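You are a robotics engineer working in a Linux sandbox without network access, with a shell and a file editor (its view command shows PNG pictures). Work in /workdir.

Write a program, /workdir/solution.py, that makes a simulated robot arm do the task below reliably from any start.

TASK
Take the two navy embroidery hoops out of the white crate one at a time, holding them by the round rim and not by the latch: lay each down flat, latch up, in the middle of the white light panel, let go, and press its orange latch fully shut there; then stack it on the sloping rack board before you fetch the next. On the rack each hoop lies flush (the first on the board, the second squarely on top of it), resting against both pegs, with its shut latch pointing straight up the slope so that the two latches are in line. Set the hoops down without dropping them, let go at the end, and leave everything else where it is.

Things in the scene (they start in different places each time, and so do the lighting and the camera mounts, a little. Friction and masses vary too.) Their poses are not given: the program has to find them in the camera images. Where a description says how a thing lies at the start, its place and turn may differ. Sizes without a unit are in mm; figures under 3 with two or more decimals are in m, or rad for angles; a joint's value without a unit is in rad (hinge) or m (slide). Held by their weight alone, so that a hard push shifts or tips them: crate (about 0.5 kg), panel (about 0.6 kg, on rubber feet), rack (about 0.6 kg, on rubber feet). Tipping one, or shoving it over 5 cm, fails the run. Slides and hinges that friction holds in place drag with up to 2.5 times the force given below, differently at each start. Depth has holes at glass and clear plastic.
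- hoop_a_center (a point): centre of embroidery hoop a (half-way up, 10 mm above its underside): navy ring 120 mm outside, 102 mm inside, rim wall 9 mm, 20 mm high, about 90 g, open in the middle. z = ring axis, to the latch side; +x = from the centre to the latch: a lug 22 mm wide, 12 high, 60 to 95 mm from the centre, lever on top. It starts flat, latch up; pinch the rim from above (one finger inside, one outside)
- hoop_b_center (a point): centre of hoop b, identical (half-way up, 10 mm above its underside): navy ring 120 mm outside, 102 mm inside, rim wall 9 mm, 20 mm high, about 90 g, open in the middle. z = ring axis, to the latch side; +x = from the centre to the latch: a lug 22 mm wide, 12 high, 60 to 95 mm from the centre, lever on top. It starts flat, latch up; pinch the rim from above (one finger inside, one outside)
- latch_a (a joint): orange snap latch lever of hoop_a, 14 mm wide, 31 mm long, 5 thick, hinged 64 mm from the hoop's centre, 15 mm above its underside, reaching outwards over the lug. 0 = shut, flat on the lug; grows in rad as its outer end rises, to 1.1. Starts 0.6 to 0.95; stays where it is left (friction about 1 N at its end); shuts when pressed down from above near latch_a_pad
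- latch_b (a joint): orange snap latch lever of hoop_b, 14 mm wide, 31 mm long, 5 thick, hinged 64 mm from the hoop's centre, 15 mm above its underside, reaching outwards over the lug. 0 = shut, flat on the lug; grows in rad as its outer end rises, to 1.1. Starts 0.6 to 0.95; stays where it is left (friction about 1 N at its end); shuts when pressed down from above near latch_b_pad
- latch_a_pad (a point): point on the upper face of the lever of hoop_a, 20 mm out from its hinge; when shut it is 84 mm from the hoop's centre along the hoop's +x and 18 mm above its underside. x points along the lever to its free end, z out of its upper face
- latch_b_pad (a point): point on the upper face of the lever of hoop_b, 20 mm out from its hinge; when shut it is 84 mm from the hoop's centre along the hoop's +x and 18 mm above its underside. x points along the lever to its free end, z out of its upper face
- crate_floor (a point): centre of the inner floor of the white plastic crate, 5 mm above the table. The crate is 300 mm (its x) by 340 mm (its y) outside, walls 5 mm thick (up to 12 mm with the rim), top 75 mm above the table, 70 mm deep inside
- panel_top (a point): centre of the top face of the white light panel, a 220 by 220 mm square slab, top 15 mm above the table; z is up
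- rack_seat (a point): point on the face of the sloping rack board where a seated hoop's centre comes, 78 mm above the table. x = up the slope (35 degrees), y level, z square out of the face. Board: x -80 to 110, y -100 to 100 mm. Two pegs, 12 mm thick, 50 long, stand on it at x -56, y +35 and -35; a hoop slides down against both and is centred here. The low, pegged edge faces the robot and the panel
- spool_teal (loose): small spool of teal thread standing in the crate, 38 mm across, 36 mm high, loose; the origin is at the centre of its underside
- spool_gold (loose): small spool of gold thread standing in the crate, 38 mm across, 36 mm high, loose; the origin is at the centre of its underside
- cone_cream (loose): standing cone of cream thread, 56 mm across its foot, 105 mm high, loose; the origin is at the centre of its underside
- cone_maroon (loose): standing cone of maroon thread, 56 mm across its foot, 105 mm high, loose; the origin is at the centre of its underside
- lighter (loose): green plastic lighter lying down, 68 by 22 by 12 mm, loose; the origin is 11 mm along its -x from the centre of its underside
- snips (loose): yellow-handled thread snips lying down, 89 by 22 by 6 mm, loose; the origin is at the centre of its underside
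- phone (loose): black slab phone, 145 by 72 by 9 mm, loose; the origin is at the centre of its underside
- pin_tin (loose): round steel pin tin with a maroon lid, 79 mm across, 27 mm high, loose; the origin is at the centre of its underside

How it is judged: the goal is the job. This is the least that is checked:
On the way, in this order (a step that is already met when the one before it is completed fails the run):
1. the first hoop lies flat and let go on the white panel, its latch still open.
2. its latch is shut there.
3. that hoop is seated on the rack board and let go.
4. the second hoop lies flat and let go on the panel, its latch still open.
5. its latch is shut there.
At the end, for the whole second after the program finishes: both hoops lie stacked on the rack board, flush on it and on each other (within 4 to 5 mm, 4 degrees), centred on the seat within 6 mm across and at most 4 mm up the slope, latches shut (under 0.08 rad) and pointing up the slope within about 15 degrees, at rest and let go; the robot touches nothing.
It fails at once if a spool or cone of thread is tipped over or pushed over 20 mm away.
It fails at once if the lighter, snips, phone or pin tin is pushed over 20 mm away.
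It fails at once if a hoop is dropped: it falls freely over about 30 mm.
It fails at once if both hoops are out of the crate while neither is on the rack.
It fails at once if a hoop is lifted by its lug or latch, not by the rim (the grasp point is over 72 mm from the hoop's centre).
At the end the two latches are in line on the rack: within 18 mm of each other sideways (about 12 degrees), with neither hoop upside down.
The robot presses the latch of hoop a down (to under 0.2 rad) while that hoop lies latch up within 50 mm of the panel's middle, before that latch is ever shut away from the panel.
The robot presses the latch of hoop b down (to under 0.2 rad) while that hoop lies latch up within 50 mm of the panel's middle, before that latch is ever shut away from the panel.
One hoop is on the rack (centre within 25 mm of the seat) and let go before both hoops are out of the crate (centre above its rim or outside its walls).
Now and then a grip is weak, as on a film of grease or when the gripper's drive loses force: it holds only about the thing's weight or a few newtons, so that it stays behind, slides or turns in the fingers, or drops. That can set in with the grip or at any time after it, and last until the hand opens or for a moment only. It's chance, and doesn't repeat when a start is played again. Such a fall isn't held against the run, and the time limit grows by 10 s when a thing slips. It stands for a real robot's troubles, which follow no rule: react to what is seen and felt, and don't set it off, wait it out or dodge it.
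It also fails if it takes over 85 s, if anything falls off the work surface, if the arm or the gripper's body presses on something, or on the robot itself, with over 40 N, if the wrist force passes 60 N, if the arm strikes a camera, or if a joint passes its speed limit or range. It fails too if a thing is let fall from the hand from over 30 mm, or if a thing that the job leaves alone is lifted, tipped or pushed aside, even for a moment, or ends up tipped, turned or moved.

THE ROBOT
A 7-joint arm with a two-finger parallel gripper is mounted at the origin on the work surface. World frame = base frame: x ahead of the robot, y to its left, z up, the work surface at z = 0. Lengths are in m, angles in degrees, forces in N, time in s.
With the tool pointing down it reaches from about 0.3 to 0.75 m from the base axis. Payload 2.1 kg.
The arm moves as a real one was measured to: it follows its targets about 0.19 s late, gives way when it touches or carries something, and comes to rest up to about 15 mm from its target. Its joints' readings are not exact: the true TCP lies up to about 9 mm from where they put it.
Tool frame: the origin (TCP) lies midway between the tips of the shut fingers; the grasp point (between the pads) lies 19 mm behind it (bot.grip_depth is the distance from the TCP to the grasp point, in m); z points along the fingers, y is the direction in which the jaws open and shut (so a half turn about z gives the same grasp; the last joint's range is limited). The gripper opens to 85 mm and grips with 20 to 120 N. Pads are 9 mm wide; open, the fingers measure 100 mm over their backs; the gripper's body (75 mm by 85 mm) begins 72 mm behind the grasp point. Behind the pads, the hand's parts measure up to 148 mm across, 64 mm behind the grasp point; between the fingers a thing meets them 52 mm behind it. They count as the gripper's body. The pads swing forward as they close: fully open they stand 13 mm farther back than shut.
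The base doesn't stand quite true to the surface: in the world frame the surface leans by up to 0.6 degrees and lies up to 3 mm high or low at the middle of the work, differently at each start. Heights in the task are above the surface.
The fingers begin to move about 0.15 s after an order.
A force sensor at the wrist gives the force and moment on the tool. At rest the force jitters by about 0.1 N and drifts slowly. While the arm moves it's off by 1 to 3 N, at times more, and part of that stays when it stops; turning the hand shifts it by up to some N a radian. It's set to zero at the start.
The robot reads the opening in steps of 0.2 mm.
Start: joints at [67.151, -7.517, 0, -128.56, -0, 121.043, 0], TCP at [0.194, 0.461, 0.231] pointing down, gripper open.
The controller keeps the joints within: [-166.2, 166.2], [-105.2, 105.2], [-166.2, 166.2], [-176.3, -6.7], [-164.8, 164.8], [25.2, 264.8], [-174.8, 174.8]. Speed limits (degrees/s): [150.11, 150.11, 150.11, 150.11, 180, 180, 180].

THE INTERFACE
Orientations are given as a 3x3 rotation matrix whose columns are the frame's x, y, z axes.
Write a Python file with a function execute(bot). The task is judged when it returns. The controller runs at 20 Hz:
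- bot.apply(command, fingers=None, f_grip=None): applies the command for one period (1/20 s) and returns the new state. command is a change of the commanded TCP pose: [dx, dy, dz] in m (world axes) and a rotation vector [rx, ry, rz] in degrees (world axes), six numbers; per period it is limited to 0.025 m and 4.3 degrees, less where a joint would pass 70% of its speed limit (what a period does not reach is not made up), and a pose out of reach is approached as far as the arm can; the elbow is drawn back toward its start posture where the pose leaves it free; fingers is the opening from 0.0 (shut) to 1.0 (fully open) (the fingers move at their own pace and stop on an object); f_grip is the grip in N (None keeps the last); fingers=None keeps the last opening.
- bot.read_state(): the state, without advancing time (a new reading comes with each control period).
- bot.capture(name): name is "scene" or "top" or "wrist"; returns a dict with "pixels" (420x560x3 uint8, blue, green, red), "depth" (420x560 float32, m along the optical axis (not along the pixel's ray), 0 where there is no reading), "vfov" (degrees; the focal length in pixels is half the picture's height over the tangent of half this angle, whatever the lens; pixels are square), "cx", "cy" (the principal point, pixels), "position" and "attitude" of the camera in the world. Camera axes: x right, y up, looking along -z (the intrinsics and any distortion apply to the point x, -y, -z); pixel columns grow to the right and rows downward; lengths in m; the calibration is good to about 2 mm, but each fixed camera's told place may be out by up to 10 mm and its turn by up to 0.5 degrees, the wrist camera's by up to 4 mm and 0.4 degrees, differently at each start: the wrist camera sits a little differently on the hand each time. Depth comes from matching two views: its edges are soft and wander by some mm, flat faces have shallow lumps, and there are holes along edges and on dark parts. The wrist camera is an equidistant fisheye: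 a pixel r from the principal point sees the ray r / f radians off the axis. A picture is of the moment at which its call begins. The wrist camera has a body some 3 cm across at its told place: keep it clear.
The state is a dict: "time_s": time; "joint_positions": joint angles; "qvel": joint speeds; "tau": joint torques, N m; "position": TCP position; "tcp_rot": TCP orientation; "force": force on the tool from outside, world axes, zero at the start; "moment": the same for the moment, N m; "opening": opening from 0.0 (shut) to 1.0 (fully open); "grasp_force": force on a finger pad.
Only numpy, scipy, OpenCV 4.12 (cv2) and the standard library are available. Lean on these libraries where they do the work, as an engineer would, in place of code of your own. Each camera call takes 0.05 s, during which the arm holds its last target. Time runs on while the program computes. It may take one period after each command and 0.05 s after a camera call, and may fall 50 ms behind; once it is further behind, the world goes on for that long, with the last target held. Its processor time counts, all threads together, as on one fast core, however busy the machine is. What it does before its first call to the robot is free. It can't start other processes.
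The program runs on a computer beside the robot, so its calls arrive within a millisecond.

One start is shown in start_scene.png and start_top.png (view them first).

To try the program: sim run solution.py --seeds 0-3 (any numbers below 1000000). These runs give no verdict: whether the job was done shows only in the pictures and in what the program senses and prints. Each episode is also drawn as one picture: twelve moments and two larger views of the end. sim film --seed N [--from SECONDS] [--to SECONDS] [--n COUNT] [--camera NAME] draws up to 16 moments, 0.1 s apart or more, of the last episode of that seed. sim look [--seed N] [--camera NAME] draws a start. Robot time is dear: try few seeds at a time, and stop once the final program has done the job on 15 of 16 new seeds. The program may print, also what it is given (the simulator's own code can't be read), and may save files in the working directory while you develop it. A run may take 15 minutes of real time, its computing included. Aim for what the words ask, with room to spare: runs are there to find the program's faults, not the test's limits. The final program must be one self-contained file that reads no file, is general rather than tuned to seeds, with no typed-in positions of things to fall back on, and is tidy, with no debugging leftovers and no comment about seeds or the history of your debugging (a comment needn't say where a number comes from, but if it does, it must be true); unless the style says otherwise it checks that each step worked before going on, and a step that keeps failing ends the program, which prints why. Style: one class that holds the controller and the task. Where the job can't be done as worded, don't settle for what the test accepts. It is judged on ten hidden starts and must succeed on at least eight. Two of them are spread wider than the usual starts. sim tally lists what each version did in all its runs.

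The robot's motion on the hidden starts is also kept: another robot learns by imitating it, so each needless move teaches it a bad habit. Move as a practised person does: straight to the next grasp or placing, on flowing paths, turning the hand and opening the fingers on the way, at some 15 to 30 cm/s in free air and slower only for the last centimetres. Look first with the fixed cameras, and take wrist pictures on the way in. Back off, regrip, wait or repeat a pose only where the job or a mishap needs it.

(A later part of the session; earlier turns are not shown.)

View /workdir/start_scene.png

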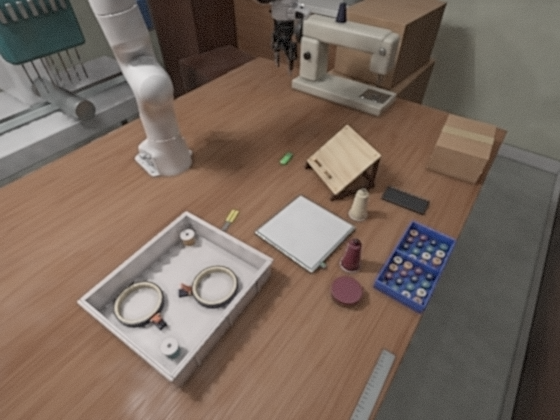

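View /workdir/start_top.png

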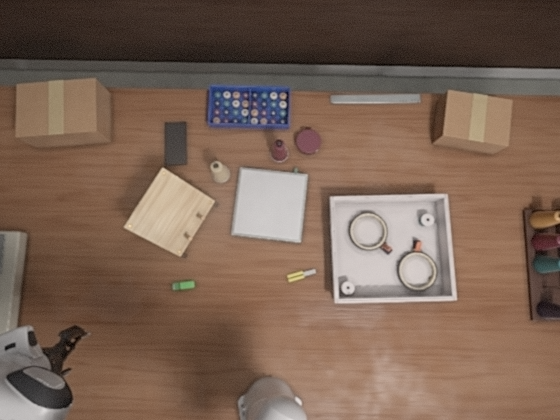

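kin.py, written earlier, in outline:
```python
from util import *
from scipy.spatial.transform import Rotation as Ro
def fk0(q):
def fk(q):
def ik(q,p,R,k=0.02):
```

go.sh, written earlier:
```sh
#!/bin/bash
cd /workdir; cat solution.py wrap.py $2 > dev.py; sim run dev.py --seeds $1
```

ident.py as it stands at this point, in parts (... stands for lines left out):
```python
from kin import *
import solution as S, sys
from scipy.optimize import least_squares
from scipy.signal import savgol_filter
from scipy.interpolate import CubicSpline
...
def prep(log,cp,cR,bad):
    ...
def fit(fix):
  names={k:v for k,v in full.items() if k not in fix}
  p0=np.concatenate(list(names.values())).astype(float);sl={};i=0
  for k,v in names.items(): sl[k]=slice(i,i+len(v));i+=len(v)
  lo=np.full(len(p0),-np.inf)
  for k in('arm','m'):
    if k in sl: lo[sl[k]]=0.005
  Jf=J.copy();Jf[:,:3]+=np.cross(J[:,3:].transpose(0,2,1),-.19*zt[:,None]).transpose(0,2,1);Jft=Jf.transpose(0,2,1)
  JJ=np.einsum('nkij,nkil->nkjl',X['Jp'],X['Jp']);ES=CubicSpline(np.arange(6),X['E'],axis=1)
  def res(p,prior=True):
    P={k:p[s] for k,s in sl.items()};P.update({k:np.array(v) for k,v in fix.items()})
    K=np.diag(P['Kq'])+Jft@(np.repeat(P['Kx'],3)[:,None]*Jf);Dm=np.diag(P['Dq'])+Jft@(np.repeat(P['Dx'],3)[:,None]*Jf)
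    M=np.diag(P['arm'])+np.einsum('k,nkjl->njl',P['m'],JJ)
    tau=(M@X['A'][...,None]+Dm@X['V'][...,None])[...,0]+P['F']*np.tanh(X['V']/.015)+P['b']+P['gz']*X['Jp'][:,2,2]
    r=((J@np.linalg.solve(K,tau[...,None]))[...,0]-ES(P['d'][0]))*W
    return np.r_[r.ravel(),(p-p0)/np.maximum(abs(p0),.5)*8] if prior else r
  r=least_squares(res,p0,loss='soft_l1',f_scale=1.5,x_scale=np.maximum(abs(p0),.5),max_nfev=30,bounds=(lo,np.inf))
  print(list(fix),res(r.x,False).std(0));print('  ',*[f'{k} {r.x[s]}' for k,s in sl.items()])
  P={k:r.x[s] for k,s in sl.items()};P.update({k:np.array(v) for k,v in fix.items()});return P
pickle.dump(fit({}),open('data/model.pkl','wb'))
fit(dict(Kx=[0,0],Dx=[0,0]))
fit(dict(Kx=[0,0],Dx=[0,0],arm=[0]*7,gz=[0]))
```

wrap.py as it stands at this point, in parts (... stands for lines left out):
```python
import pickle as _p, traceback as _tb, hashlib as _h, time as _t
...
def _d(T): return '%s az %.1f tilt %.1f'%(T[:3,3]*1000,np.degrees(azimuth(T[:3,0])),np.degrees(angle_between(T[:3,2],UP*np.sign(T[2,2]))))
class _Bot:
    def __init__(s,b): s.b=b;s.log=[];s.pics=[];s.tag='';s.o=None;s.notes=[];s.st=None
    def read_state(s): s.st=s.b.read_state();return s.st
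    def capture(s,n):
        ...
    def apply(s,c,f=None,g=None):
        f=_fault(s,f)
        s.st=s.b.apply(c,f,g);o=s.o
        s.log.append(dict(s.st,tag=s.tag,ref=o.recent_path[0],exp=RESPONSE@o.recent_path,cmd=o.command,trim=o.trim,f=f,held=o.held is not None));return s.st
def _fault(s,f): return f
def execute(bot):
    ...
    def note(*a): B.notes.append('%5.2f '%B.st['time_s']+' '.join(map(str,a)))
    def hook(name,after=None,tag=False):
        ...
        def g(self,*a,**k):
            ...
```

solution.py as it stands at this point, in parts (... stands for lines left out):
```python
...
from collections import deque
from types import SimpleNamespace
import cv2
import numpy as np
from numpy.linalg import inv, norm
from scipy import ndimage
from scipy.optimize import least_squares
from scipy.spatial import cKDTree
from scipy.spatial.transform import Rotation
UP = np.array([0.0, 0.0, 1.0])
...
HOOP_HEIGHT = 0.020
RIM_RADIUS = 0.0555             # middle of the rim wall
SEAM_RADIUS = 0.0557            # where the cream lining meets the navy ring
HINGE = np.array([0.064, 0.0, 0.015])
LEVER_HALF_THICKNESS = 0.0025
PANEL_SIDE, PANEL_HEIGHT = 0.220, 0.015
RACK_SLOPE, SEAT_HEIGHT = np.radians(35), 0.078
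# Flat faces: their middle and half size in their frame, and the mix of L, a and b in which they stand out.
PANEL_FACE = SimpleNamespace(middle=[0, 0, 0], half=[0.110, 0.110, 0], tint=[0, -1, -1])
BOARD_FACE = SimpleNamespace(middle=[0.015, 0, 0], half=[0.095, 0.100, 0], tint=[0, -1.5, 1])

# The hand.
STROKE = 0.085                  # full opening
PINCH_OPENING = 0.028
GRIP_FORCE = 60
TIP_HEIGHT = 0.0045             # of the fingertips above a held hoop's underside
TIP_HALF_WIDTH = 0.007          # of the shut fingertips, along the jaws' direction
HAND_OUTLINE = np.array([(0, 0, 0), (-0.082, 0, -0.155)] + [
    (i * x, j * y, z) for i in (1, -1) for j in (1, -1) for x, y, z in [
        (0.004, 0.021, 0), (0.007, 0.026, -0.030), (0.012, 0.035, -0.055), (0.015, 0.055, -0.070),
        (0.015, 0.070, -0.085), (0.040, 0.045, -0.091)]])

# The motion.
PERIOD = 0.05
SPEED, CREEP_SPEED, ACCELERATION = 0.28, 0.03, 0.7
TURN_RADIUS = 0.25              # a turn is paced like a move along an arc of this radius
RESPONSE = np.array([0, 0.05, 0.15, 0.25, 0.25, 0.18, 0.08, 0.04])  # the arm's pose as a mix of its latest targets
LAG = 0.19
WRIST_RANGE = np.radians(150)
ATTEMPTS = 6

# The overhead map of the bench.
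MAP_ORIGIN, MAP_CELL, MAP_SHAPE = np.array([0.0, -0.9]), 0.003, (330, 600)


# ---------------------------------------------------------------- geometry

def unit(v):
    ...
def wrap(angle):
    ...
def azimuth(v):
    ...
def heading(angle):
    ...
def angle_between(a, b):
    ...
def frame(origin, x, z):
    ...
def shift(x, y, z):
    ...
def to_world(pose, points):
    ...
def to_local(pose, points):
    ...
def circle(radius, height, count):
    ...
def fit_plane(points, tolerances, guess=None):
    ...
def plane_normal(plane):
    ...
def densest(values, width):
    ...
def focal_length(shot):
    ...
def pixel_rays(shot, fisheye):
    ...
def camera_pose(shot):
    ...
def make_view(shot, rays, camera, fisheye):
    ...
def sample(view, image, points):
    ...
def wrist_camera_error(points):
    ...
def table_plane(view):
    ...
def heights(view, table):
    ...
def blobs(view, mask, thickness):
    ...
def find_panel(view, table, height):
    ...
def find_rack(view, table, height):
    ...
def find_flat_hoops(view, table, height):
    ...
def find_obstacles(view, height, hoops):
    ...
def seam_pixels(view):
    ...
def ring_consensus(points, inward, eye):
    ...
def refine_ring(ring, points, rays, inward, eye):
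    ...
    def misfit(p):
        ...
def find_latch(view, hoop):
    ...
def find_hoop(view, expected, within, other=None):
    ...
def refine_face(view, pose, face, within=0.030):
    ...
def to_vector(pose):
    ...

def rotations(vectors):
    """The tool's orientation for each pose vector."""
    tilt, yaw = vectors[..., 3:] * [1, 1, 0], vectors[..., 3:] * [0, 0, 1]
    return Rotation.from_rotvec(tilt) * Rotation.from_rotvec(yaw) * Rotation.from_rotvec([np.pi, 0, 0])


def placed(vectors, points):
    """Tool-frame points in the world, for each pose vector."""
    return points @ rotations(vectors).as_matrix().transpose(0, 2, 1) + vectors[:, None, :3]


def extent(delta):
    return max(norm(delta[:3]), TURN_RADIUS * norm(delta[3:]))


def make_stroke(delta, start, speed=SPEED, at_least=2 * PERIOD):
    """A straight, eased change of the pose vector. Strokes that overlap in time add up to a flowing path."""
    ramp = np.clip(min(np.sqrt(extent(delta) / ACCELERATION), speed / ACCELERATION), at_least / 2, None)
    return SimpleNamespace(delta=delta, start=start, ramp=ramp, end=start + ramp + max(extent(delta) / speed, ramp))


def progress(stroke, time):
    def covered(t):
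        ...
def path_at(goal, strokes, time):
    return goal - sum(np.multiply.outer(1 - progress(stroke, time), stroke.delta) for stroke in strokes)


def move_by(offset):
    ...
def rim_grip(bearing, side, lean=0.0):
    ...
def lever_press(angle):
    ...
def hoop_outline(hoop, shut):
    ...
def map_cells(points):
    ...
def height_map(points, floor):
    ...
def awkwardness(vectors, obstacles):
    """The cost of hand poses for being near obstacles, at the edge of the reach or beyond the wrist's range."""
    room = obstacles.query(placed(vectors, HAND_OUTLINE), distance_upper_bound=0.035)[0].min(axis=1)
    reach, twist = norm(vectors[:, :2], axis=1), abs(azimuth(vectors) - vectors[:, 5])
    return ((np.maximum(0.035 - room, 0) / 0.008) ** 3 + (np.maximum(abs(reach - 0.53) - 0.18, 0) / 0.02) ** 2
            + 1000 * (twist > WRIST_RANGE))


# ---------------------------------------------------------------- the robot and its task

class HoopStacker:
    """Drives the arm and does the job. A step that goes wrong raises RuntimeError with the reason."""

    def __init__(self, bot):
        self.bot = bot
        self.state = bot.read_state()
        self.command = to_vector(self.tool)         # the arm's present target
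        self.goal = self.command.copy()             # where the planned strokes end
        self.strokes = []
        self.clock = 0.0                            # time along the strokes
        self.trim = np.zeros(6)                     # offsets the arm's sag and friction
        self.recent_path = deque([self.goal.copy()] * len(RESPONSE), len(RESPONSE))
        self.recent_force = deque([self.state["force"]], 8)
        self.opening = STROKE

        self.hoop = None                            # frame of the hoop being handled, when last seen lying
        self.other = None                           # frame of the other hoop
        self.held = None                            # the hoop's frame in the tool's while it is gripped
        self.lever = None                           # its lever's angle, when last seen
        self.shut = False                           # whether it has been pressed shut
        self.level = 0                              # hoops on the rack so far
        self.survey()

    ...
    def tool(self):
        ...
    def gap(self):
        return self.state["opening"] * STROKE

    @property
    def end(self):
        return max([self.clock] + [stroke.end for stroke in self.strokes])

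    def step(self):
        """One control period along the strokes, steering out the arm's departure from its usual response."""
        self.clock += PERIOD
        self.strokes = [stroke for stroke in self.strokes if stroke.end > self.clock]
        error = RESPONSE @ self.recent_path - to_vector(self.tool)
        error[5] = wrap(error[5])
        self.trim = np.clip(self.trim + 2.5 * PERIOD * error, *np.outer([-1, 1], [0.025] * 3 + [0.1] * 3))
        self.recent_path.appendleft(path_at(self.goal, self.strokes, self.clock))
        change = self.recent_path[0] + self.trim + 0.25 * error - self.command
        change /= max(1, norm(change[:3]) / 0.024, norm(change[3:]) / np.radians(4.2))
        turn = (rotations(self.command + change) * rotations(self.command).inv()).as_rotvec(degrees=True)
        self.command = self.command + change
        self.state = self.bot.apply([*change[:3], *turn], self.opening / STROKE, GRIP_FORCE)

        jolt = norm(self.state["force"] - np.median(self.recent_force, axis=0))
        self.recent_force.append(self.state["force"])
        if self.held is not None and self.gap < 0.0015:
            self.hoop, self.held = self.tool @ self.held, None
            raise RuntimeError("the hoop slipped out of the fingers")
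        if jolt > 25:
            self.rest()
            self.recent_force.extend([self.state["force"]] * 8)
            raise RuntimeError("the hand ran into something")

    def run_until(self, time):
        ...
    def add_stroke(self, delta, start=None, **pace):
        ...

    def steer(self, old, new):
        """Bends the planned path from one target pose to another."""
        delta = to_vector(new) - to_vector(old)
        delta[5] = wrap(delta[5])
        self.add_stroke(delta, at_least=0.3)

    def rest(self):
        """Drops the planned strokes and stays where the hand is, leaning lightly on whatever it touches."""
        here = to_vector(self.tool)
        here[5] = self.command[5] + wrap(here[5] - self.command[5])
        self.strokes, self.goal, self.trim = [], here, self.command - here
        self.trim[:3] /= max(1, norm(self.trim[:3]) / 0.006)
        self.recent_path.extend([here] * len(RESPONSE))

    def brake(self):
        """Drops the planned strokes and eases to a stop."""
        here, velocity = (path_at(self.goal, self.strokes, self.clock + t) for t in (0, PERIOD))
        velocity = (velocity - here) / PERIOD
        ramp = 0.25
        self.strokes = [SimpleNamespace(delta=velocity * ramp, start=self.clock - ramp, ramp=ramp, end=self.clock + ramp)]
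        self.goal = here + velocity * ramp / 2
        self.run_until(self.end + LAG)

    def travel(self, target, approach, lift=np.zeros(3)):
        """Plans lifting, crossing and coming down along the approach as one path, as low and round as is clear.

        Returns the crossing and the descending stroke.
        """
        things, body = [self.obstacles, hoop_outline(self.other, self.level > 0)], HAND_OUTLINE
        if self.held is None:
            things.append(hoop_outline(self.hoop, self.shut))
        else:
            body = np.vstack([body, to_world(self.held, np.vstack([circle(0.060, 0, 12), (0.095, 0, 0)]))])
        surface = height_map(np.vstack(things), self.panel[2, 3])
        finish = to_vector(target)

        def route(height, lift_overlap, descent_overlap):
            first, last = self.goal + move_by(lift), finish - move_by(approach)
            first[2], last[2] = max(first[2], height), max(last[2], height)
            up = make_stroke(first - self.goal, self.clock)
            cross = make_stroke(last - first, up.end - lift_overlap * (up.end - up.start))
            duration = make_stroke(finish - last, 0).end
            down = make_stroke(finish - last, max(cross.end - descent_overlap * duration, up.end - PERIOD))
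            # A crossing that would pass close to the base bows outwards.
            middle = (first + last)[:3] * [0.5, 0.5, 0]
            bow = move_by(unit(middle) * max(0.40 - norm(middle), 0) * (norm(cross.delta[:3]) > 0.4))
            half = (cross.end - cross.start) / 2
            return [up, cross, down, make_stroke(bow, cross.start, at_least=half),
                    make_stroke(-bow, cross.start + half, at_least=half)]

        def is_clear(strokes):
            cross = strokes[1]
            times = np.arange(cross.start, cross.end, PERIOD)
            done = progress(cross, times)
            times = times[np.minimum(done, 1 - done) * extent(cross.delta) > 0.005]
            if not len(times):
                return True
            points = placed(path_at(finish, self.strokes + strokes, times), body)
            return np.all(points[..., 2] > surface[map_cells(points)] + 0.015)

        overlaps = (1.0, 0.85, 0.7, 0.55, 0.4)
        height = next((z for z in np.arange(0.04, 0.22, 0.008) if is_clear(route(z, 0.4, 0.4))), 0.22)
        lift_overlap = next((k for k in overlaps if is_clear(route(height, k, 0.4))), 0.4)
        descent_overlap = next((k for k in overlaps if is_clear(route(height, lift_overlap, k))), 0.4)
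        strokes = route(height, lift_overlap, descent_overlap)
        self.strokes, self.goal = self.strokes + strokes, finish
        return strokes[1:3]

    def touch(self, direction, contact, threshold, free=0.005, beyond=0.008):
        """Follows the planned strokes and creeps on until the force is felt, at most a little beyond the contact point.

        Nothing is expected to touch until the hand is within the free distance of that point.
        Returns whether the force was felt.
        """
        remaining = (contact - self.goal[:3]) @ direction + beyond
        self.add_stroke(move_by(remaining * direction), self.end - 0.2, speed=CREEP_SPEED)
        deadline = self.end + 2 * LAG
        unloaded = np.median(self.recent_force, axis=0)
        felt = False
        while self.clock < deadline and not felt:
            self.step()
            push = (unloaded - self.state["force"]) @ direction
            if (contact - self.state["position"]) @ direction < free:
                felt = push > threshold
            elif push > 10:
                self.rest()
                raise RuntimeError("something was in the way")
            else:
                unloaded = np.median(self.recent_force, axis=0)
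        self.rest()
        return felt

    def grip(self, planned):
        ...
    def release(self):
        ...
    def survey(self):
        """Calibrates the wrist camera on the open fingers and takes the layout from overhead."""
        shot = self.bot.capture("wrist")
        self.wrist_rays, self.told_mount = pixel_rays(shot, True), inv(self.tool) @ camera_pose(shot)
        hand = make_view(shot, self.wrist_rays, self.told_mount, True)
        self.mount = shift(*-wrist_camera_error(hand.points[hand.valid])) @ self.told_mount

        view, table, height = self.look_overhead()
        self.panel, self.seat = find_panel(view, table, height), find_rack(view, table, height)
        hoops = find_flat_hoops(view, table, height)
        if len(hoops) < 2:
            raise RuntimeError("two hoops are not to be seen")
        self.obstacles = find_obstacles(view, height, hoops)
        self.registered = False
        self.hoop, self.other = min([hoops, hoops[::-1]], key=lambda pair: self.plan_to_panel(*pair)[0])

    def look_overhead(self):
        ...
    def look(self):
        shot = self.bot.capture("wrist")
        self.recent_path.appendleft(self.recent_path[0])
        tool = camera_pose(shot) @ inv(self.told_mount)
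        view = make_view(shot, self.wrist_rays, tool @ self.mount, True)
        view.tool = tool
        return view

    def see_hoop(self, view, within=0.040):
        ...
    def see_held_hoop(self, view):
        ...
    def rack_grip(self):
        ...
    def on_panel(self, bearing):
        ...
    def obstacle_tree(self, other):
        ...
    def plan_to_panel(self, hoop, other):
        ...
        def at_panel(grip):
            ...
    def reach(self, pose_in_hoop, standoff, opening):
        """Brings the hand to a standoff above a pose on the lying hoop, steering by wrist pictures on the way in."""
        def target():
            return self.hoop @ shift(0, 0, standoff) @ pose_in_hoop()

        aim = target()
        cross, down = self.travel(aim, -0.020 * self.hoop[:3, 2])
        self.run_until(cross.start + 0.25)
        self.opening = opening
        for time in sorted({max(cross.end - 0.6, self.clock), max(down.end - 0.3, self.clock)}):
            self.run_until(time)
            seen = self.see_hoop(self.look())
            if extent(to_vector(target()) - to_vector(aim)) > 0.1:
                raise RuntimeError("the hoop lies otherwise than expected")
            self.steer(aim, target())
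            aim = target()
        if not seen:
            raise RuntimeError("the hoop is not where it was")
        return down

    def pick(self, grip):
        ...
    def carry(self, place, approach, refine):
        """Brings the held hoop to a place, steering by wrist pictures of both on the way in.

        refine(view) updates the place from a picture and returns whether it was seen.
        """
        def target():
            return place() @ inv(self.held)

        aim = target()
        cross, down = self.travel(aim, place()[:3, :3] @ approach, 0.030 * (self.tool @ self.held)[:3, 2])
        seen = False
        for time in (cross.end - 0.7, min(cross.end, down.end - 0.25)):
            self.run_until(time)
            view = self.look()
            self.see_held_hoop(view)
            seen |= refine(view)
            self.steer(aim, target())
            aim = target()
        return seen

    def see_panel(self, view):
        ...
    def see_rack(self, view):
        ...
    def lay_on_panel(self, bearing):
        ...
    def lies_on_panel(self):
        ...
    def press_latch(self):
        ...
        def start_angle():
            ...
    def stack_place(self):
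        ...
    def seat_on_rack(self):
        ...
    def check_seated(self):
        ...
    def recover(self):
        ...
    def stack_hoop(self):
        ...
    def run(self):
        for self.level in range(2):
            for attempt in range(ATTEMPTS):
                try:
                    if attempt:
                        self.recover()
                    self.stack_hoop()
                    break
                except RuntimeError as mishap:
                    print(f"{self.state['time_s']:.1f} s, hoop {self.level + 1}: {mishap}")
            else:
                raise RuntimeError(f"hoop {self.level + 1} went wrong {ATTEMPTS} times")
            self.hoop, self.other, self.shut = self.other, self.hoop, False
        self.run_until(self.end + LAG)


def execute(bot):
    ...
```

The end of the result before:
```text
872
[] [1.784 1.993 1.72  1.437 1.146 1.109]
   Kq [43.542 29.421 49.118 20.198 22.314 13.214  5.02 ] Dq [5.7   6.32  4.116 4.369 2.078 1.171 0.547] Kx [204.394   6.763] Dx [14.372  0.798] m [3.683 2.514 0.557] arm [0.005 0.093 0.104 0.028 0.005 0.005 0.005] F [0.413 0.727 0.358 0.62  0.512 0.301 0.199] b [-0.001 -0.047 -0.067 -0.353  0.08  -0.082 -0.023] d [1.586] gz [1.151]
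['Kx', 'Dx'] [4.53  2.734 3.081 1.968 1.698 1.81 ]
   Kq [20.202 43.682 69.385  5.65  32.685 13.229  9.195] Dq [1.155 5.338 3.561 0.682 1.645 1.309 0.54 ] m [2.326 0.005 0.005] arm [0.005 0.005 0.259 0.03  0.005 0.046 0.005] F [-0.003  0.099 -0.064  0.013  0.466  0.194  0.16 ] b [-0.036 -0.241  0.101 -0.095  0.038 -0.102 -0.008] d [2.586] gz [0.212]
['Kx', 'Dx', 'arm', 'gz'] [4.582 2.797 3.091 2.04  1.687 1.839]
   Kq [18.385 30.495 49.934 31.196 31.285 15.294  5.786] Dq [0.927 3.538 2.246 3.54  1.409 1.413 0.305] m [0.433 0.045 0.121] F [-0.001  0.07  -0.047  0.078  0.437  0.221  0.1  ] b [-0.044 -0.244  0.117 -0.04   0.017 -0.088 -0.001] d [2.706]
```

```bash
cd /workdir; python3 - <<'E'
s=open('solution.py').read()
s=s.replace('''RESPONSE = np.array([0, 0.05, 0.15, 0.25, 0.25, 0.18, 0.08, 0.04])  # the arm's pose as a mix of its latest targets
LAG = 0.19
''','')
s=s.replace('''# The overhead map''','''# The arm: its links (a, d, alpha) and a spring, damper and friction model fitted to its recorded motion.
LINKS = [(0, 0.333, 0), (0, 0, -90), (0, 0.316, 90), (0.0825, 0, 90), (-0.0825, 0.384, -90), (0, 0, 90), (0.088, 0, 90)]
FLANGE, TOOL_LENGTH = 0.107, 0.298
JOINT_STIFFNESS, FLANGE_STIFFNESS = np.array([43.5, 29.4, 49.1, 20.2, 22.3, 13.2, 5.0]), np.repeat([204, 6.8], 3)
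JOINT_DAMPING, FLANGE_DAMPING = np.array([5.7, 6.3, 4.1, 4.4, 2.1, 1.2, 0.55]), np.repeat([14.4, 0.8], 3)
JOINT_FRICTION = np.array([0.41, 0.73, 0.36, 0.62, 0.51, 0.30, 0.20])
JOINT_INERTIA = np.array([0, 0.09, 0.10, 0.03, 0, 0, 0])
ELBOW_MASS, WRIST_MASS, HAND_MASS = 3.7, 2.5, 0.56
JOINT_SPEED_LIMIT = np.radians([150, 150, 150, 150, 180, 180, 180])
DELAY = 0.08

# The overhead map''')
s=s.replace('''# ---------------------------------------------------------------- the robot and its task
''','''# ---------------------------------------------------------------- the arm's response

def twist_between(a, b):
    """The shift and rotation vector from one frame to another, in world axes."""
    return np.concatenate([b[:3, 3] - a[:3, 3], Rotation.from_matrix(b[:3, :3] @ a[:3, :3].T).as_rotvec()])


def displaced(pose, twist):
    result = pose.copy()
    result[:3, :3] = Rotation.from_rotvec(twist[3:]).as_matrix() @ pose[:3, :3]
    result[:3, 3] += twist[:3]
    return result


def arm_model(joints):
    """The tool's Jacobian and the arm's stiffness, damping and inertia matrices."""
    link, axes, origins = np.eye(4), [], []
    for (a, d, alpha), angle in zip(LINKS, joints):
        ca, sa, c, s = np.cos(np.radians(alpha)), np.sin(np.radians(alpha)), np.cos(angle), np.sin(angle)
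        link = link @ [[c, -s, 0, a], [s * ca, c * ca, -sa, -sa * d], [s * sa, c * sa, ca, ca * d], [0, 0, 0, 1]]
        axes.append(link[:3, 2])
        origins.append(link[:3, 3])

    def jacobian(point, joints_before=7):
        return np.vstack([np.cross(axes, point - origins).T, np.transpose(axes)]) * (np.arange(7) < joints_before)

    tool, flange, hand = (jacobian(origins[6] + out * axes[6]) for out in (TOOL_LENGTH, FLANGE, TOOL_LENGTH / 2))
    lumps = [(ELBOW_MASS, jacobian(origins[3], 3)), (WRIST_MASS, jacobian(origins[5], 5)), (HAND_MASS, hand)]
    return (tool, np.diag(JOINT_STIFFNESS) + flange.T * FLANGE_STIFFNESS @ flange,
            np.diag(JOINT_DAMPING) + flange.T * FLANGE_DAMPING @ flange,
            np.diag(JOINT_INERTIA) + sum(mass * lump[:3].T @ lump[:3] for mass, lump in lumps))


# ---------------------------------------------------------------- the robot and its task
''')
s=s.replace('''def placed(''','''def to_frame(vector):
    return displaced(np.eye(4), np.concatenate([vector[:3], rotations(vector).as_rotvec()]))


def placed(''')
a=s.index('        self.command = to_vector(self.tool) ');b=s.index('        self.recent_force = deque')
s=s[:a]+'''        self.command = self.tool                    # the arm's present target
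        self.goal = to_vector(self.tool)            # where the planned strokes end
        self.strokes = []
        self.clock = 0.0                            # time along the strokes
        self.trim = np.zeros(6)                     # makes up for what the arm's model misses
'''+s[b:]
a=s.index('    def step(self):');b=s.index('        jolt = norm')
s=s[:a]+'''    def step(self, periods=1):
        """Sends the next target along the strokes, led so far that the springy arm keeps to the path.

        A target that will be held for several periods is taken from the middle of that time.
        """
        time = self.clock + PERIOD * (periods + 1) / 2
        times = np.array([self.clock - DELAY, time - PERIOD, time, time + PERIOD])
        due, before, aim, after = map(to_frame, path_at(self.goal, self.strokes, times))
        self.clock += periods * PERIOD
        self.strokes = [stroke for stroke in self.strokes if stroke.end > self.clock - DELAY]

        error = twist_between(self.tool, due)
        self.trim = np.clip(self.trim + KI * PERIOD * error, *np.outer([-1, 1], [0.015] * 3 + [0.06] * 3))
        jacobian, stiffness, damping, inertia = arm_model(np.radians(self.state["joint_positions"]))
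        inverse = jacobian.T @ inv(jacobian @ jacobian.T + 1e-4 * np.eye(6))
        swivel = (np.eye(7) - inverse @ jacobian) @ np.radians(self.state["qvel"])
        speeds = inverse @ twist_between(before, after) / (2 * PERIOD) + swivel
        accelerations = inverse @ (twist_between(aim, after) - twist_between(before, aim)) / PERIOD ** 2
        friction = JOINT_FRICTION * np.tanh((speeds + KE * inverse @ error) / V0)
        lead = jacobian @ np.linalg.solve(stiffness, inertia @ accelerations + damping @ speeds + friction)

        change = twist_between(self.command, displaced(aim, lead + self.trim + KP * error))
        change /= max(1, norm(change[:3]) / 0.024, norm(change[3:]) / np.radians(4.2),
                      np.max(abs(inverse @ change) / (0.62 * PERIOD * JOINT_SPEED_LIMIT)))
        self.command = displaced(self.command, change)
        self.state = self.bot.apply([*change[:3], *np.degrees(change[3:])], self.opening / STROKE, GRIP_FORCE)

'''+s[b:]
s=s.replace("DELAY = 0.08\n","DELAY = 0.08\nKI, KP, KE, V0 = 2.0, 0.3, 3.0, 0.03\n")
s=s.replace('''    return goal - sum(np.multiply.outer(1 - progress(stroke, time), stroke.delta) for stroke in strokes)''','''    to_go = (np.multiply.outer(1 - progress(stroke, time), stroke.delta) for stroke in strokes)
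    return goal - sum(to_go, np.zeros(np.shape(time) + (6,)))''')
open('solution.py','w').write(s)
E
cat > offl.py <<'E'
from kin import fk,fk0,Q0,Ro
import solution as S,pickle,numpy as np,sys
from collections import deque
np.set_printoptions(precision=1,suppress=True,linewidth=200)
P=pickle.load(open('data/model.pkl','rb'))
def ik(q,T):
    for i in range(2):
        Tm,J=fk(q);Ji=J.T@np.linalg.inv(J@J.T+1e-4*np.eye(6));q=q+Ji@S.twist_between(Tm,T)
        if i==0:
            d=.05*(np.eye(7)-Ji@J)@(np.array([0,0,1,0,0,0,0])*(Q0-q));q=q+d*min(1,.005/(abs(d).max()+1e-9))
    return q
class Bot:
    def __init__(s,seed):
        r=np.random.default_rng(seed);s.r=r;s.q=Q0.copy();s.v=np.zeros(7);s.qd=Q0.copy();s.T=fk(s.q)[0];s.h=deque([Q0]*3,3);s.t=0
        s.F=S.JOINT_FRICTION*r.uniform(.7,1.4,7);s.b=P['b']+r.normal(0,.08,7);s.km,s.kd=r.uniform(.85,1.2),r.uniform(.9,1.1)
    def read_state(s):
        T=fk(s.q)[0];return dict(time_s=s.t,position=T[:3,3],tcp_rot=T[:3,:3],joint_positions=np.degrees(s.q),qvel=np.degrees(s.v)+s.r.normal(0,.12,7),force=np.zeros(3),opening=.3,grasp_force=0)
    def apply(s,c,f=None,g=None):
        s.T=S.displaced(s.T,np.r_[c[:3],np.radians(c[3:])]);s.qd=ik(s.qd,s.T);s.h.appendleft(s.qd)
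        J,K,D,M=S.arm_model(s.q);M=M*s.km+np.eye(7)*.03;D=D*s.kd;n=10;h=.05/n;A=M+h*D+h*h*K;Ai=np.linalg.inv(A);fr=np.zeros(7)
        for i in range(n):
            u=s.h[1] if i>=1 else s.h[2]
            v=Ai@(M@s.v+h*(K@(u-s.q)-s.b-J[2]*1.15))+Ai@fr
            for _ in range(4):
                for j in range(7):
                    new=min(max(fr[j]-v[j]/Ai[j,j],-h*s.F[j]),h*s.F[j]);v+=Ai[:,j]*(new-fr[j]);fr[j]=new
            s.v=v;s.q=s.q+h*v
        s.t+=.05;return s.read_state()
S.HoopStacker.survey=lambda s:None
def trial(seed):
    b=Bot(seed);o=S.HoopStacker(b);E=[];fin=[]
    def run(t):
        while o.clock<t: o.step();E.append(S.twist_between(S.to_frame(S.path_at(o.goal,o.strokes,o.clock-S.DELAY)),o.tool)[:3])
    def go(v,up,dn):
        v=np.array(v,float);v[3:]=np.radians(v[3:]);u=o.add_stroke(S.move_by([0,0,up]))
        c=o.add_stroke(v+S.move_by(dn)-o.goal,u.end-.3);d=o.add_stroke(S.move_by(-np.array(dn)*.85),c.end-.3);o.add_stroke(S.move_by(-np.array(dn)*.15),d.end-.2,at_least=.4)
        run(o.end);fin.append(np.array(E[-8:]));run(o.clock+.4);fin[-1]=np.vstack([fin[-1],E[-8:]])
    go([.48,-.35,.01,0,0,40],0.001,[0,0,.09]);go([.58,.05,.02,0,0,0],.09,[0,0,.08]);go([.58,.19,.04,0,0,0],.04,[0,0,.03]);go([.58,.05,.02,0,0,0],.02,[0,0,.035]);go([.42,.38,.06,31.7,-14.8,-25],.06,[-.015,-.03,.05])
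    return np.linalg.norm(E,axis=1)*1e3,np.linalg.norm(fin,axis=2)*1e3
def f(p):
    S.KI,S.KP,S.KE,S.V0=p;R=[trial(s) for s in range(3)];E=np.concatenate([r[0] for r in R]);F=np.concatenate([r[1] for r in R])
    return p,np.array([np.sqrt((E**2).mean()),E.max()]),np.sqrt((F**2).mean(0))[[0,4,7,11,15]],F[:,7].max().round(1)
if __name__=='__main__':
    from multiprocessing import Pool
    import itertools
    for r in Pool(4).map(f,list(itertools.product((1,2,3.5),(0,.4,.8),(0,4),(.015,.04)))):print(*r)
E
time OMP_NUM_THREADS=1 python3 offl.py
```

```text
(1, 0, 0, 0.015) [ 8.3 17.2] [9.7 8.  7.3 6.2 5.3] 10.1
(1, 0, 0, 0.04) [ 8.3 17.1] [9.6 7.9 7.1 6.2 5.4] 10.0
(1, 0, 4, 0.015) [ 8.2 17. ] [9.  7.3 6.6 5.3 4.2] 10.2
(1, 0, 4, 0.04) [ 8.2 16.9] [9.1 7.4 6.7 5.6 4.7] 9.9
(1, 0.4, 0, 0.015) [ 6.6 14.4] [6.6 5.3 5.2 4.8 4.2] 7.5
(1, 0.4, 0, 0.04) [ 6.7 14.4] [6.6 5.4 5.4 4.9 4.5] 8.1
(1, 0.4, 4, 0.015) [ 6.5 14.7] [6.  4.8 4.7 3.8 3.1] 6.5
(1, 0.4, 4, 0.04) [ 6.5 14.7] [6.1 4.8 5.  4.2 3.8] 6.8
(1, 0.8, 0, 0.015) [ 5.6 12. ] [5.  4.4 4.2 3.4 3.4] 5.8
(1, 0.8, 0, 0.04) [ 5.7 12.2] [5.2 4.6 4.4 3.7 3.9] 6.2
(1, 0.8, 4, 0.015) [ 5.5 12.2] [4.6 4.2 3.6 2.5 2.6] 5.3
(1, 0.8, 4, 0.04) [ 5.6 12.2] [4.8 4.3 4.  2.9 3.2] 5.7
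(2, 0, 0, 0.015) [ 7.4 17.9] [10.5  7.3  6.5  5.2  4.3] 8.7
(2, 0, 0, 0.04) [ 7.4 17.7] [10.3  7.1  6.3  5.3  4.6] 9.0
(2, 0, 4, 0.015) [ 7.1 17. ] [9.9 6.7 5.9 3.7 2.2] 8.3
(2, 0, 4, 0.04) [ 7.1 17.1] [9.9 6.6 6.  4.2 3. ] 7.7
(2, 0.4, 0, 0.015) [ 5.9 14.6] [7.2 5.1 4.8 4.  3.3] 6.4
(2, 0.4, 0, 0.04) [ 6.  14.6] [7.2 5.1 5.1 4.4 3.7] 6.6
(2, 0.4, 4, 0.015) [ 5.7 13.9] [6.7 4.6 4.4 2.9 2.1] 6.5
(2, 0.4, 4, 0.04) [ 5.8 14. ] [6.9 4.6 4.7 3.5 2.7] 6.6
(2, 0.8, 0, 0.015) [ 5.2 12.2] [5.6 4.7 4.3 3.  2.7] 6.1
(2, 0.8, 0, 0.04) [ 5.3 12.3] [5.7 4.8 4.5 3.3 3.2] 6.4
(2, 0.8, 4, 0.015) [ 5.1 11.6] [5.2 4.5 3.8 2.  2.1] 6.0
(2, 0.8, 4, 0.04) [ 5.2 12.3] [5.4 4.6 4.2 2.5 2.5] 6.6
(3.5, 0, 0, 0.015) [ 6.9 17.4] [9.9 6.8 7.  5.6 3.8] 9.9
(3.5, 0, 0, 0.04) [ 7.  17.3] [9.8 6.9 7.2 5.5 3.5] 10.0
(3.5, 0, 4, 0.015) [ 6.6 16.6] [10.   6.2  6.   2.6  2. ] 8.8
(3.5, 0, 4, 0.04) [ 6.7 16.5] [9.9 6.2 6.  3.2 2.3] 8.9
(3.5, 0.4, 0, 0.015) [ 5.5 15.4] [7.  4.9 4.3 3.4 2.6] 5.3
(3.5, 0.4, 0, 0.04) [ 5.6 15. ] [7.  4.9 4.6 3.7 2.5] 5.5
(3.5, 0.4, 4, 0.015) [ 5.4 13.9] [6.7 4.4 3.6 1.9 1.2] 5.1
(3.5, 0.4, 4, 0.04) [ 5.4 13.9] [7.  4.3 4.  2.5 1.5] 5.3
(3.5, 0.8, 0, 0.015) [ 5.  12.9] [5.8 4.7 4.1 2.4 2. ] 6.7
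(3.5, 0.8, 0, 0.04) [ 5.2 13.4] [5.9 4.7 4.5 2.7 2.1] 6.8
(3.5, 0.8, 4, 0.015) [ 4.9 12.1] [5.8 4.4 3.7 1.5 1.6] 6.3
(3.5, 0.8, 4, 0.04) [ 5. 13.] [5.9 4.5 4.2 1.7 2. ] 6.9

real	0m16.967s
user	1m4.598s
sys	0m0.135s
```

```bash
cd /workdir; sed -i 's/deque(\[Q0\]\*3,3)/deque([Q0]*4,4)/; s/u=s.h\[1\] if i>=1 else s.h\[2\]/u=s.h[2] if i>=1 else s.h[3]/' offl.py; OMP_NUM_THREADS=1 python3 offl.py
```

```text
(1, 0, 0, 0.015) [3.3 8.6] [3.7 3.4 3.2 3.3 3. ] 7.2
(1, 0, 0, 0.04) [3.5 8.6] [3.7 3.3 3.2 3.3 3.4] 7.1
(1, 0, 4, 0.015) [3.1 8.4] [3.4 3.1 2.9 2.5 2.1] 6.8
(1, 0, 4, 0.04) [3.2 8.4] [3.4 3.  2.8 2.7 2.6] 6.7
(1, 0.4, 0, 0.015) [2.9 7.6] [3.5 3.2 3.1 2.9 2.6] 6.9
(1, 0.4, 0, 0.04) [3.  7.5] [3.6 3.2 3.2 3.  3. ] 6.9
(1, 0.4, 4, 0.015) [2.6 7.4] [3.2 3.  2.7 2.2 1.9] 6.4
(1, 0.4, 4, 0.04) [2.7 7.4] [3.3 3.  2.8 2.3 2.3] 6.4
(1, 0.8, 0, 0.015) [2.9 9.6] [4.1 4.1 3.6 2.7 2.4] 7.3
(1, 0.8, 0, 0.04) [3.1 9.7] [4.3 4.1 3.8 2.9 2.9] 7.5
(1, 0.8, 4, 0.015) [2.8 9.4] [3.8 3.8 3.3 2.5 1.7] 7.0
(1, 0.8, 4, 0.04) [2.9 9.4] [4.  3.8 3.6 2.6 2. ] 7.1
(2, 0, 0, 0.015) [3.5 8.4] [4.3 3.7 3.6 3.3 2.7] 8.2
(2, 0, 0, 0.04) [3.7 8.3] [4.3 3.8 3.6 3.4 2.9] 8.0
(2, 0, 4, 0.015) [3.1 8. ] [3.9 3.3 3.1 2.3 1.9] 7.6
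(2, 0, 4, 0.04) [3.3 8.1] [4.  3.2 3.  2.4 2.1] 7.6
(2, 0.4, 0, 0.015) [3.1 8.9] [4.  3.6 3.5 2.9 2.6] 8.2
(2, 0.4, 0, 0.04) [3.2 8.8] [4.1 3.6 3.6 3.  2.7] 8.1
(2, 0.4, 4, 0.015) [2.7 8.2] [3.6 3.3 3.  2.1 1.9] 7.3
(2, 0.4, 4, 0.04) [2.9 8.4] [3.7 3.2 3.2 2.3 2.3] 7.5
(2, 0.8, 0, 0.015) [ 3.4 11. ] [4.5 5.1 4.1 2.8 2.9] 8.7
(2, 0.8, 0, 0.04) [ 3.6 11.4] [4.7 5.2 4.4 3.  3.2] 8.9
(2, 0.8, 4, 0.015) [ 3.2 10.8] [4.3 4.6 3.9 3.  2.2] 8.3
(2, 0.8, 4, 0.04) [ 3.5 11.8] [4.4 5.  4.1 3.  2.7] 8.4
(3.5, 0, 0, 0.015) [ 4.1 11.7] [4.7 4.4 4.6 4.  3.8] 9.2
(3.5, 0, 0, 0.04) [ 4.1 11.2] [4.8 4.2 4.5 3.7 3.6] 8.8
(3.5, 0, 4, 0.015) [3.4 8.7] [4.6 3.9 4.1 3.1 2.6] 8.7
(3.5, 0, 4, 0.04) [3.6 8.6] [4.6 3.9 4.  3.  2.8] 8.5
(3.5, 0.4, 0, 0.015) [ 3.5 11. ] [4.4 4.3 4.4 3.4 3.2] 9.4
(3.5, 0.4, 0, 0.04) [ 3.6 10.5] [4.4 4.3 4.4 3.3 3.2] 9.2
(3.5, 0.4, 4, 0.015) [3.  9.2] [4.  3.9 3.6 2.6 2.1] 7.7
(3.5, 0.4, 4, 0.04) [3.2 9.3] [4.1 3.9 3.7 2.8 2.5] 8.0
(3.5, 0.8, 0, 0.015) [ 9.  36.7] [13.7  9.1 13.2  9.3  8.7] 32.9
(3.5, 0.8, 0, 0.04) [10.8 50.5] [14.8 10.1 14.3 10.9 10.3] 33.9
(3.5, 0.8, 4, 0.015) [14.8 73.1] [17.5 10.9 18.8 15.7 13.3] 54.7
(3.5, 0.8, 4, 0.04) [16.6 80.6] [19.5  9.  22.9 11.  21.4] 66.6
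```

```bash
cd /workdir; python3 - <<'E'
s=open('solution.py').read()
def rep(a,b,n=1):
    global s
    assert s.count(a)>=1,a
    s=s.replace(a,b)
rep("KI, KP, KE, V0 = 2.0, 0.3, 3.0, 0.03","KI, KP, KE, V0 = 1.3, 0.4, 6.0, 0.015")
rep("0.28, 0.03, 0.7","0.27, 0.025, 0.6")
rep("at_least=2 * PERIOD","at_least=0.3")
rep("self.add_stroke(delta, at_least=0.3)","self.add_stroke(delta, at_least=0.4)")
a=s.index('    def rest(self):');b=s.index('    def brake')
s=s[:a]+'''    def rest(self):
        """Drops the planned strokes and stays where the hand is."""
        self.strokes, self.goal = [], to_vector(self.tool)

'''+s[b:]
rep("self.end + LAG","self.end + DELAY");rep("self.end + 2 * LAG","self.end + 0.3")
rep('''        shot = self.bot.capture("wrist")
        self.recent_path.appendleft(self.recent_path[0])
''','''        self.step(periods=2)
        shot = self.bot.capture("wrist")
        self.state = self.bot.read_state()
''')
rep("def travel(self, target, approach, lift=np.zeros(3)):","def travel(self, target, approach, lift):")
rep('''        things, body = [self.obstacles, hoop_outline(self.other, self.level > 0)], HAND_OUTLINE
''','''        things = [self.obstacles, to_world(self.seat, PEG_TIPS), hoop_outline(self.other, self.level > 0)]
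        body = HAND_OUTLINE
''')
rep("# Flat faces","PEG_TIPS = np.array([(-0.056, 0.035, 0.050), (-0.056, -0.035, 0.050)])\n# Flat faces")
rep('''            first, last = self.goal + move_by(lift), finish - move_by(approach)
            first[2], last[2] = max(first[2], height), max(last[2], height)
''','''            first = self.goal + move_by(lift) * max(1, (height - self.goal[2]) / lift[2])
            last = finish - move_by(approach) * max(1, (finish[2] - height) / approach[2])
''')
rep('''        cross, down = self.travel(aim, -0.020 * self.hoop[:3, 2])
''','''        approach = np.clip(0.15 * norm(aim[:3, 3] - self.goal[:3]), 0.020, 0.070)
        cross, down = self.travel(aim, -approach * self.hoop[:3, 2], -0.001 * self.tool[:3, 2])
''')
rep("(cross.end - 0.7, min(cross.end, down.end - 0.25))","(cross.end - 0.75, min(cross.end - 0.1, down.end - 0.4))")
rep("max(down.end - 0.3, self.clock)","max(down.end - 0.35, self.clock)")
open('solution.py','w').write(s)
s=open('wrap.py').read()
rep("ref=o.recent_path[0],exp=RESPONSE@o.recent_path,cmd=o.command,","ref=o.goal,exp=path_at(o.goal,o.strokes,o.clock-DELAY-PERIOD*B_two(s)),cmd=to_vector(o.command),")
rep("def _fault","def B_two(s):\n    d=s.o.clock-getattr(s,'c',s.o.clock);s.c=s.o.clock;return d>.075\ndef _fault")
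open('wrap.py','w').write(s)
E
./go.sh 0; cat runs/d8777f.txt; python3 plot.py d8777f 0 21
```

View /workdir/p.png

```text
seed 0: ran (31.37 s, 0.07 s of it while the program computed)
  peaks (forces smoothed over 0.04 s; joint_speed as a share of its limit): {'wrist_N': 11.48, 'joint_speed': 0.63}
  printed:
    15.8 SEATED [ 0.3  0.2 -0.7] az 0.8 tilt 0.8 lever 0.09
    29.8 SEATED [ 0.3 -0.  -0.9] az 1.0 tilt 0.8 lever 0.11
    Both hoops are stacked on the rack.
    id d8777f
seed 0 drawn, picture: /workdir/pics/film_19_0.png
1 run
 0.00  plan cost 0.7 grip 180 bearing 105
 0.00  plan cost 2.0 grip 150 bearing 90
 0.00 seat [425.1 422.4  90.6] az 65.7 tilt 35.9 skew 21 hoop [ 429. -369.   12.] az 162.1 tilt 0.4
 0.00  plan cost 0.7 grip 180 bearing 105
 0.00 > pick
 3.47  hoop True [ 428.4 -381.4    9.7] az 162.1 tilt 0.8 0.95
 3.82  hoop True [ 425.2 -382.7    9. ] az 163.6 tilt 1.6 0.96
 4.92  grip err [-1.6 -0.3  0.9] az 0.1 tilt 0.1 gap 4.4
 4.92 > lay_on_panel
 6.67  held [  2.3 -54.6   4.6] az -91.2 tilt 0.7
 6.67  panel False [592.5 100.7  23. ] az 1.0 tilt 0.4
 7.02  held [  2.2 -54.6   4.6] az -90.8 tilt 0.7
 7.02  panel True [590.  101.5  21.1] az 2.9 tilt 0.8
 7.82  touch True short by -0.3 [-0.4 -0.1 -0.3] az 102.0 tilt 0.0
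 8.02 > press_latch
 8.57  hoop True [590.1 101.5  20.7] az 105.0 tilt 0.6 0.93
 8.87  hoop True [592.2 102.7  21.7] az 105.1 tilt 0.1 0.9
 9.92  touch True short by -0.5 
 9.92  press at [81.7 -2.1 17. ]
 9.92 > pick
10.42  hoop True [592.6 103.2  21.8] az 104.5 tilt 0.1 0.03
10.77  hoop True [590.4 101.5  20.7] az 104.2 tilt 0.5 0.08
11.47  grip err [ 0.5 -1.9  0.2] az -0.1 tilt 0.1 gap 4.4
11.47 > seat_on_rack
12.72  held [ -1.3 -54.5   4.7] az -90.3 tilt 1.2
12.72  rack True [418.3 416.2  83.6] az 66.2 tilt 35.2
13.37  held [ -1.2 -54.5   4.6] az -90.3 tilt 1.4
13.37  rack True [420.4 418.3  85.5] az 67.0 tilt 35.0
14.02  touch True short by -0.7 [ 3.3  0.8 -1.1] az 0.1 tilt 0.4
14.97  touch True short by -2.0 [-2.   0.9 -0.6] az 0.3 tilt 0.2
15.72 > check_seated
15.82  rack True [419.3 417.3  84.5] az 66.3 tilt 35.0
15.82  hoop True [419.4 418.   84.1] az 67.2 tilt 34.7 0.09
15.82  plan cost 1.8 grip 150 bearing 90
15.82 > pick
18.37  hoop True [ 537.8 -284.2   10.2] az 128.8 tilt 0.6 0.86
18.72  hoop True [ 535.2 -284.7    9. ] az 129.1 tilt 1.2 0.89
19.42  grip err [ 0.2 -1.   0.5] az -0.0 tilt 0.1 gap 4.4
19.42 > lay_on_panel
21.02  held [ -1.7 -54.5   4.8] az -121.0 tilt 1.0
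21.02  panel True [583.9 104.3  20.4] az 4.5 tilt 0.6
21.37  held [ -1.7 -54.5   4.8] az -120.8 tilt 0.9
21.37  panel True [588.5 103.7  21.4] az 3.1 tilt 0.6
22.02  touch True short by -0.2 [ 0.3 -0.5 -0.2] az 86.8 tilt 0.1
22.22 > press_latch
22.82  hoop True [589.6 103.3  21.1] az 89.7 tilt 0.3 0.88
23.17  hoop True [592.  103.9  21.8] az 89.8 tilt 0.4 0.86
24.22  touch True short by -1.6 
24.22  press at [83.6 -1.6 15.9]
24.22 > pick
24.77  hoop True [592.1 103.7  21.5] az 89.2 tilt 0.3 0.03
25.07  hoop True [589.8 102.8  20.7] az 89.1 tilt 0.4 0.1
25.77  grip err [-0.4 -1.1 -0.7] az -0.0 tilt 0.1 gap 4.4
25.77 > seat_on_rack
27.02  held [ -0.2 -54.5   5.9] az -90.3 tilt 1.3
27.02  rack True [417.5 417.2  84. ] az 66.7 tilt 35.1
27.57  held [ -0.2 -54.4   5.8] az -90.5 tilt 1.3
27.57  rack True [420.4 418.3  85.6] az 67.0 tilt 35.0
28.22  touch True short by -0.9 [ 2.1 -0.  -1.3] az -0.0 tilt 0.5
28.97  touch True short by -1.8 [-1.8  0.2 -0.9] az 0.2 tilt 0.1
29.72 > check_seated
29.82  rack True [419.4 417.7  84.8] az 66.4 tilt 35.0
29.82  hoop True [414.8 408.  100.6] az 67.6 tilt 34.5 0.11
```

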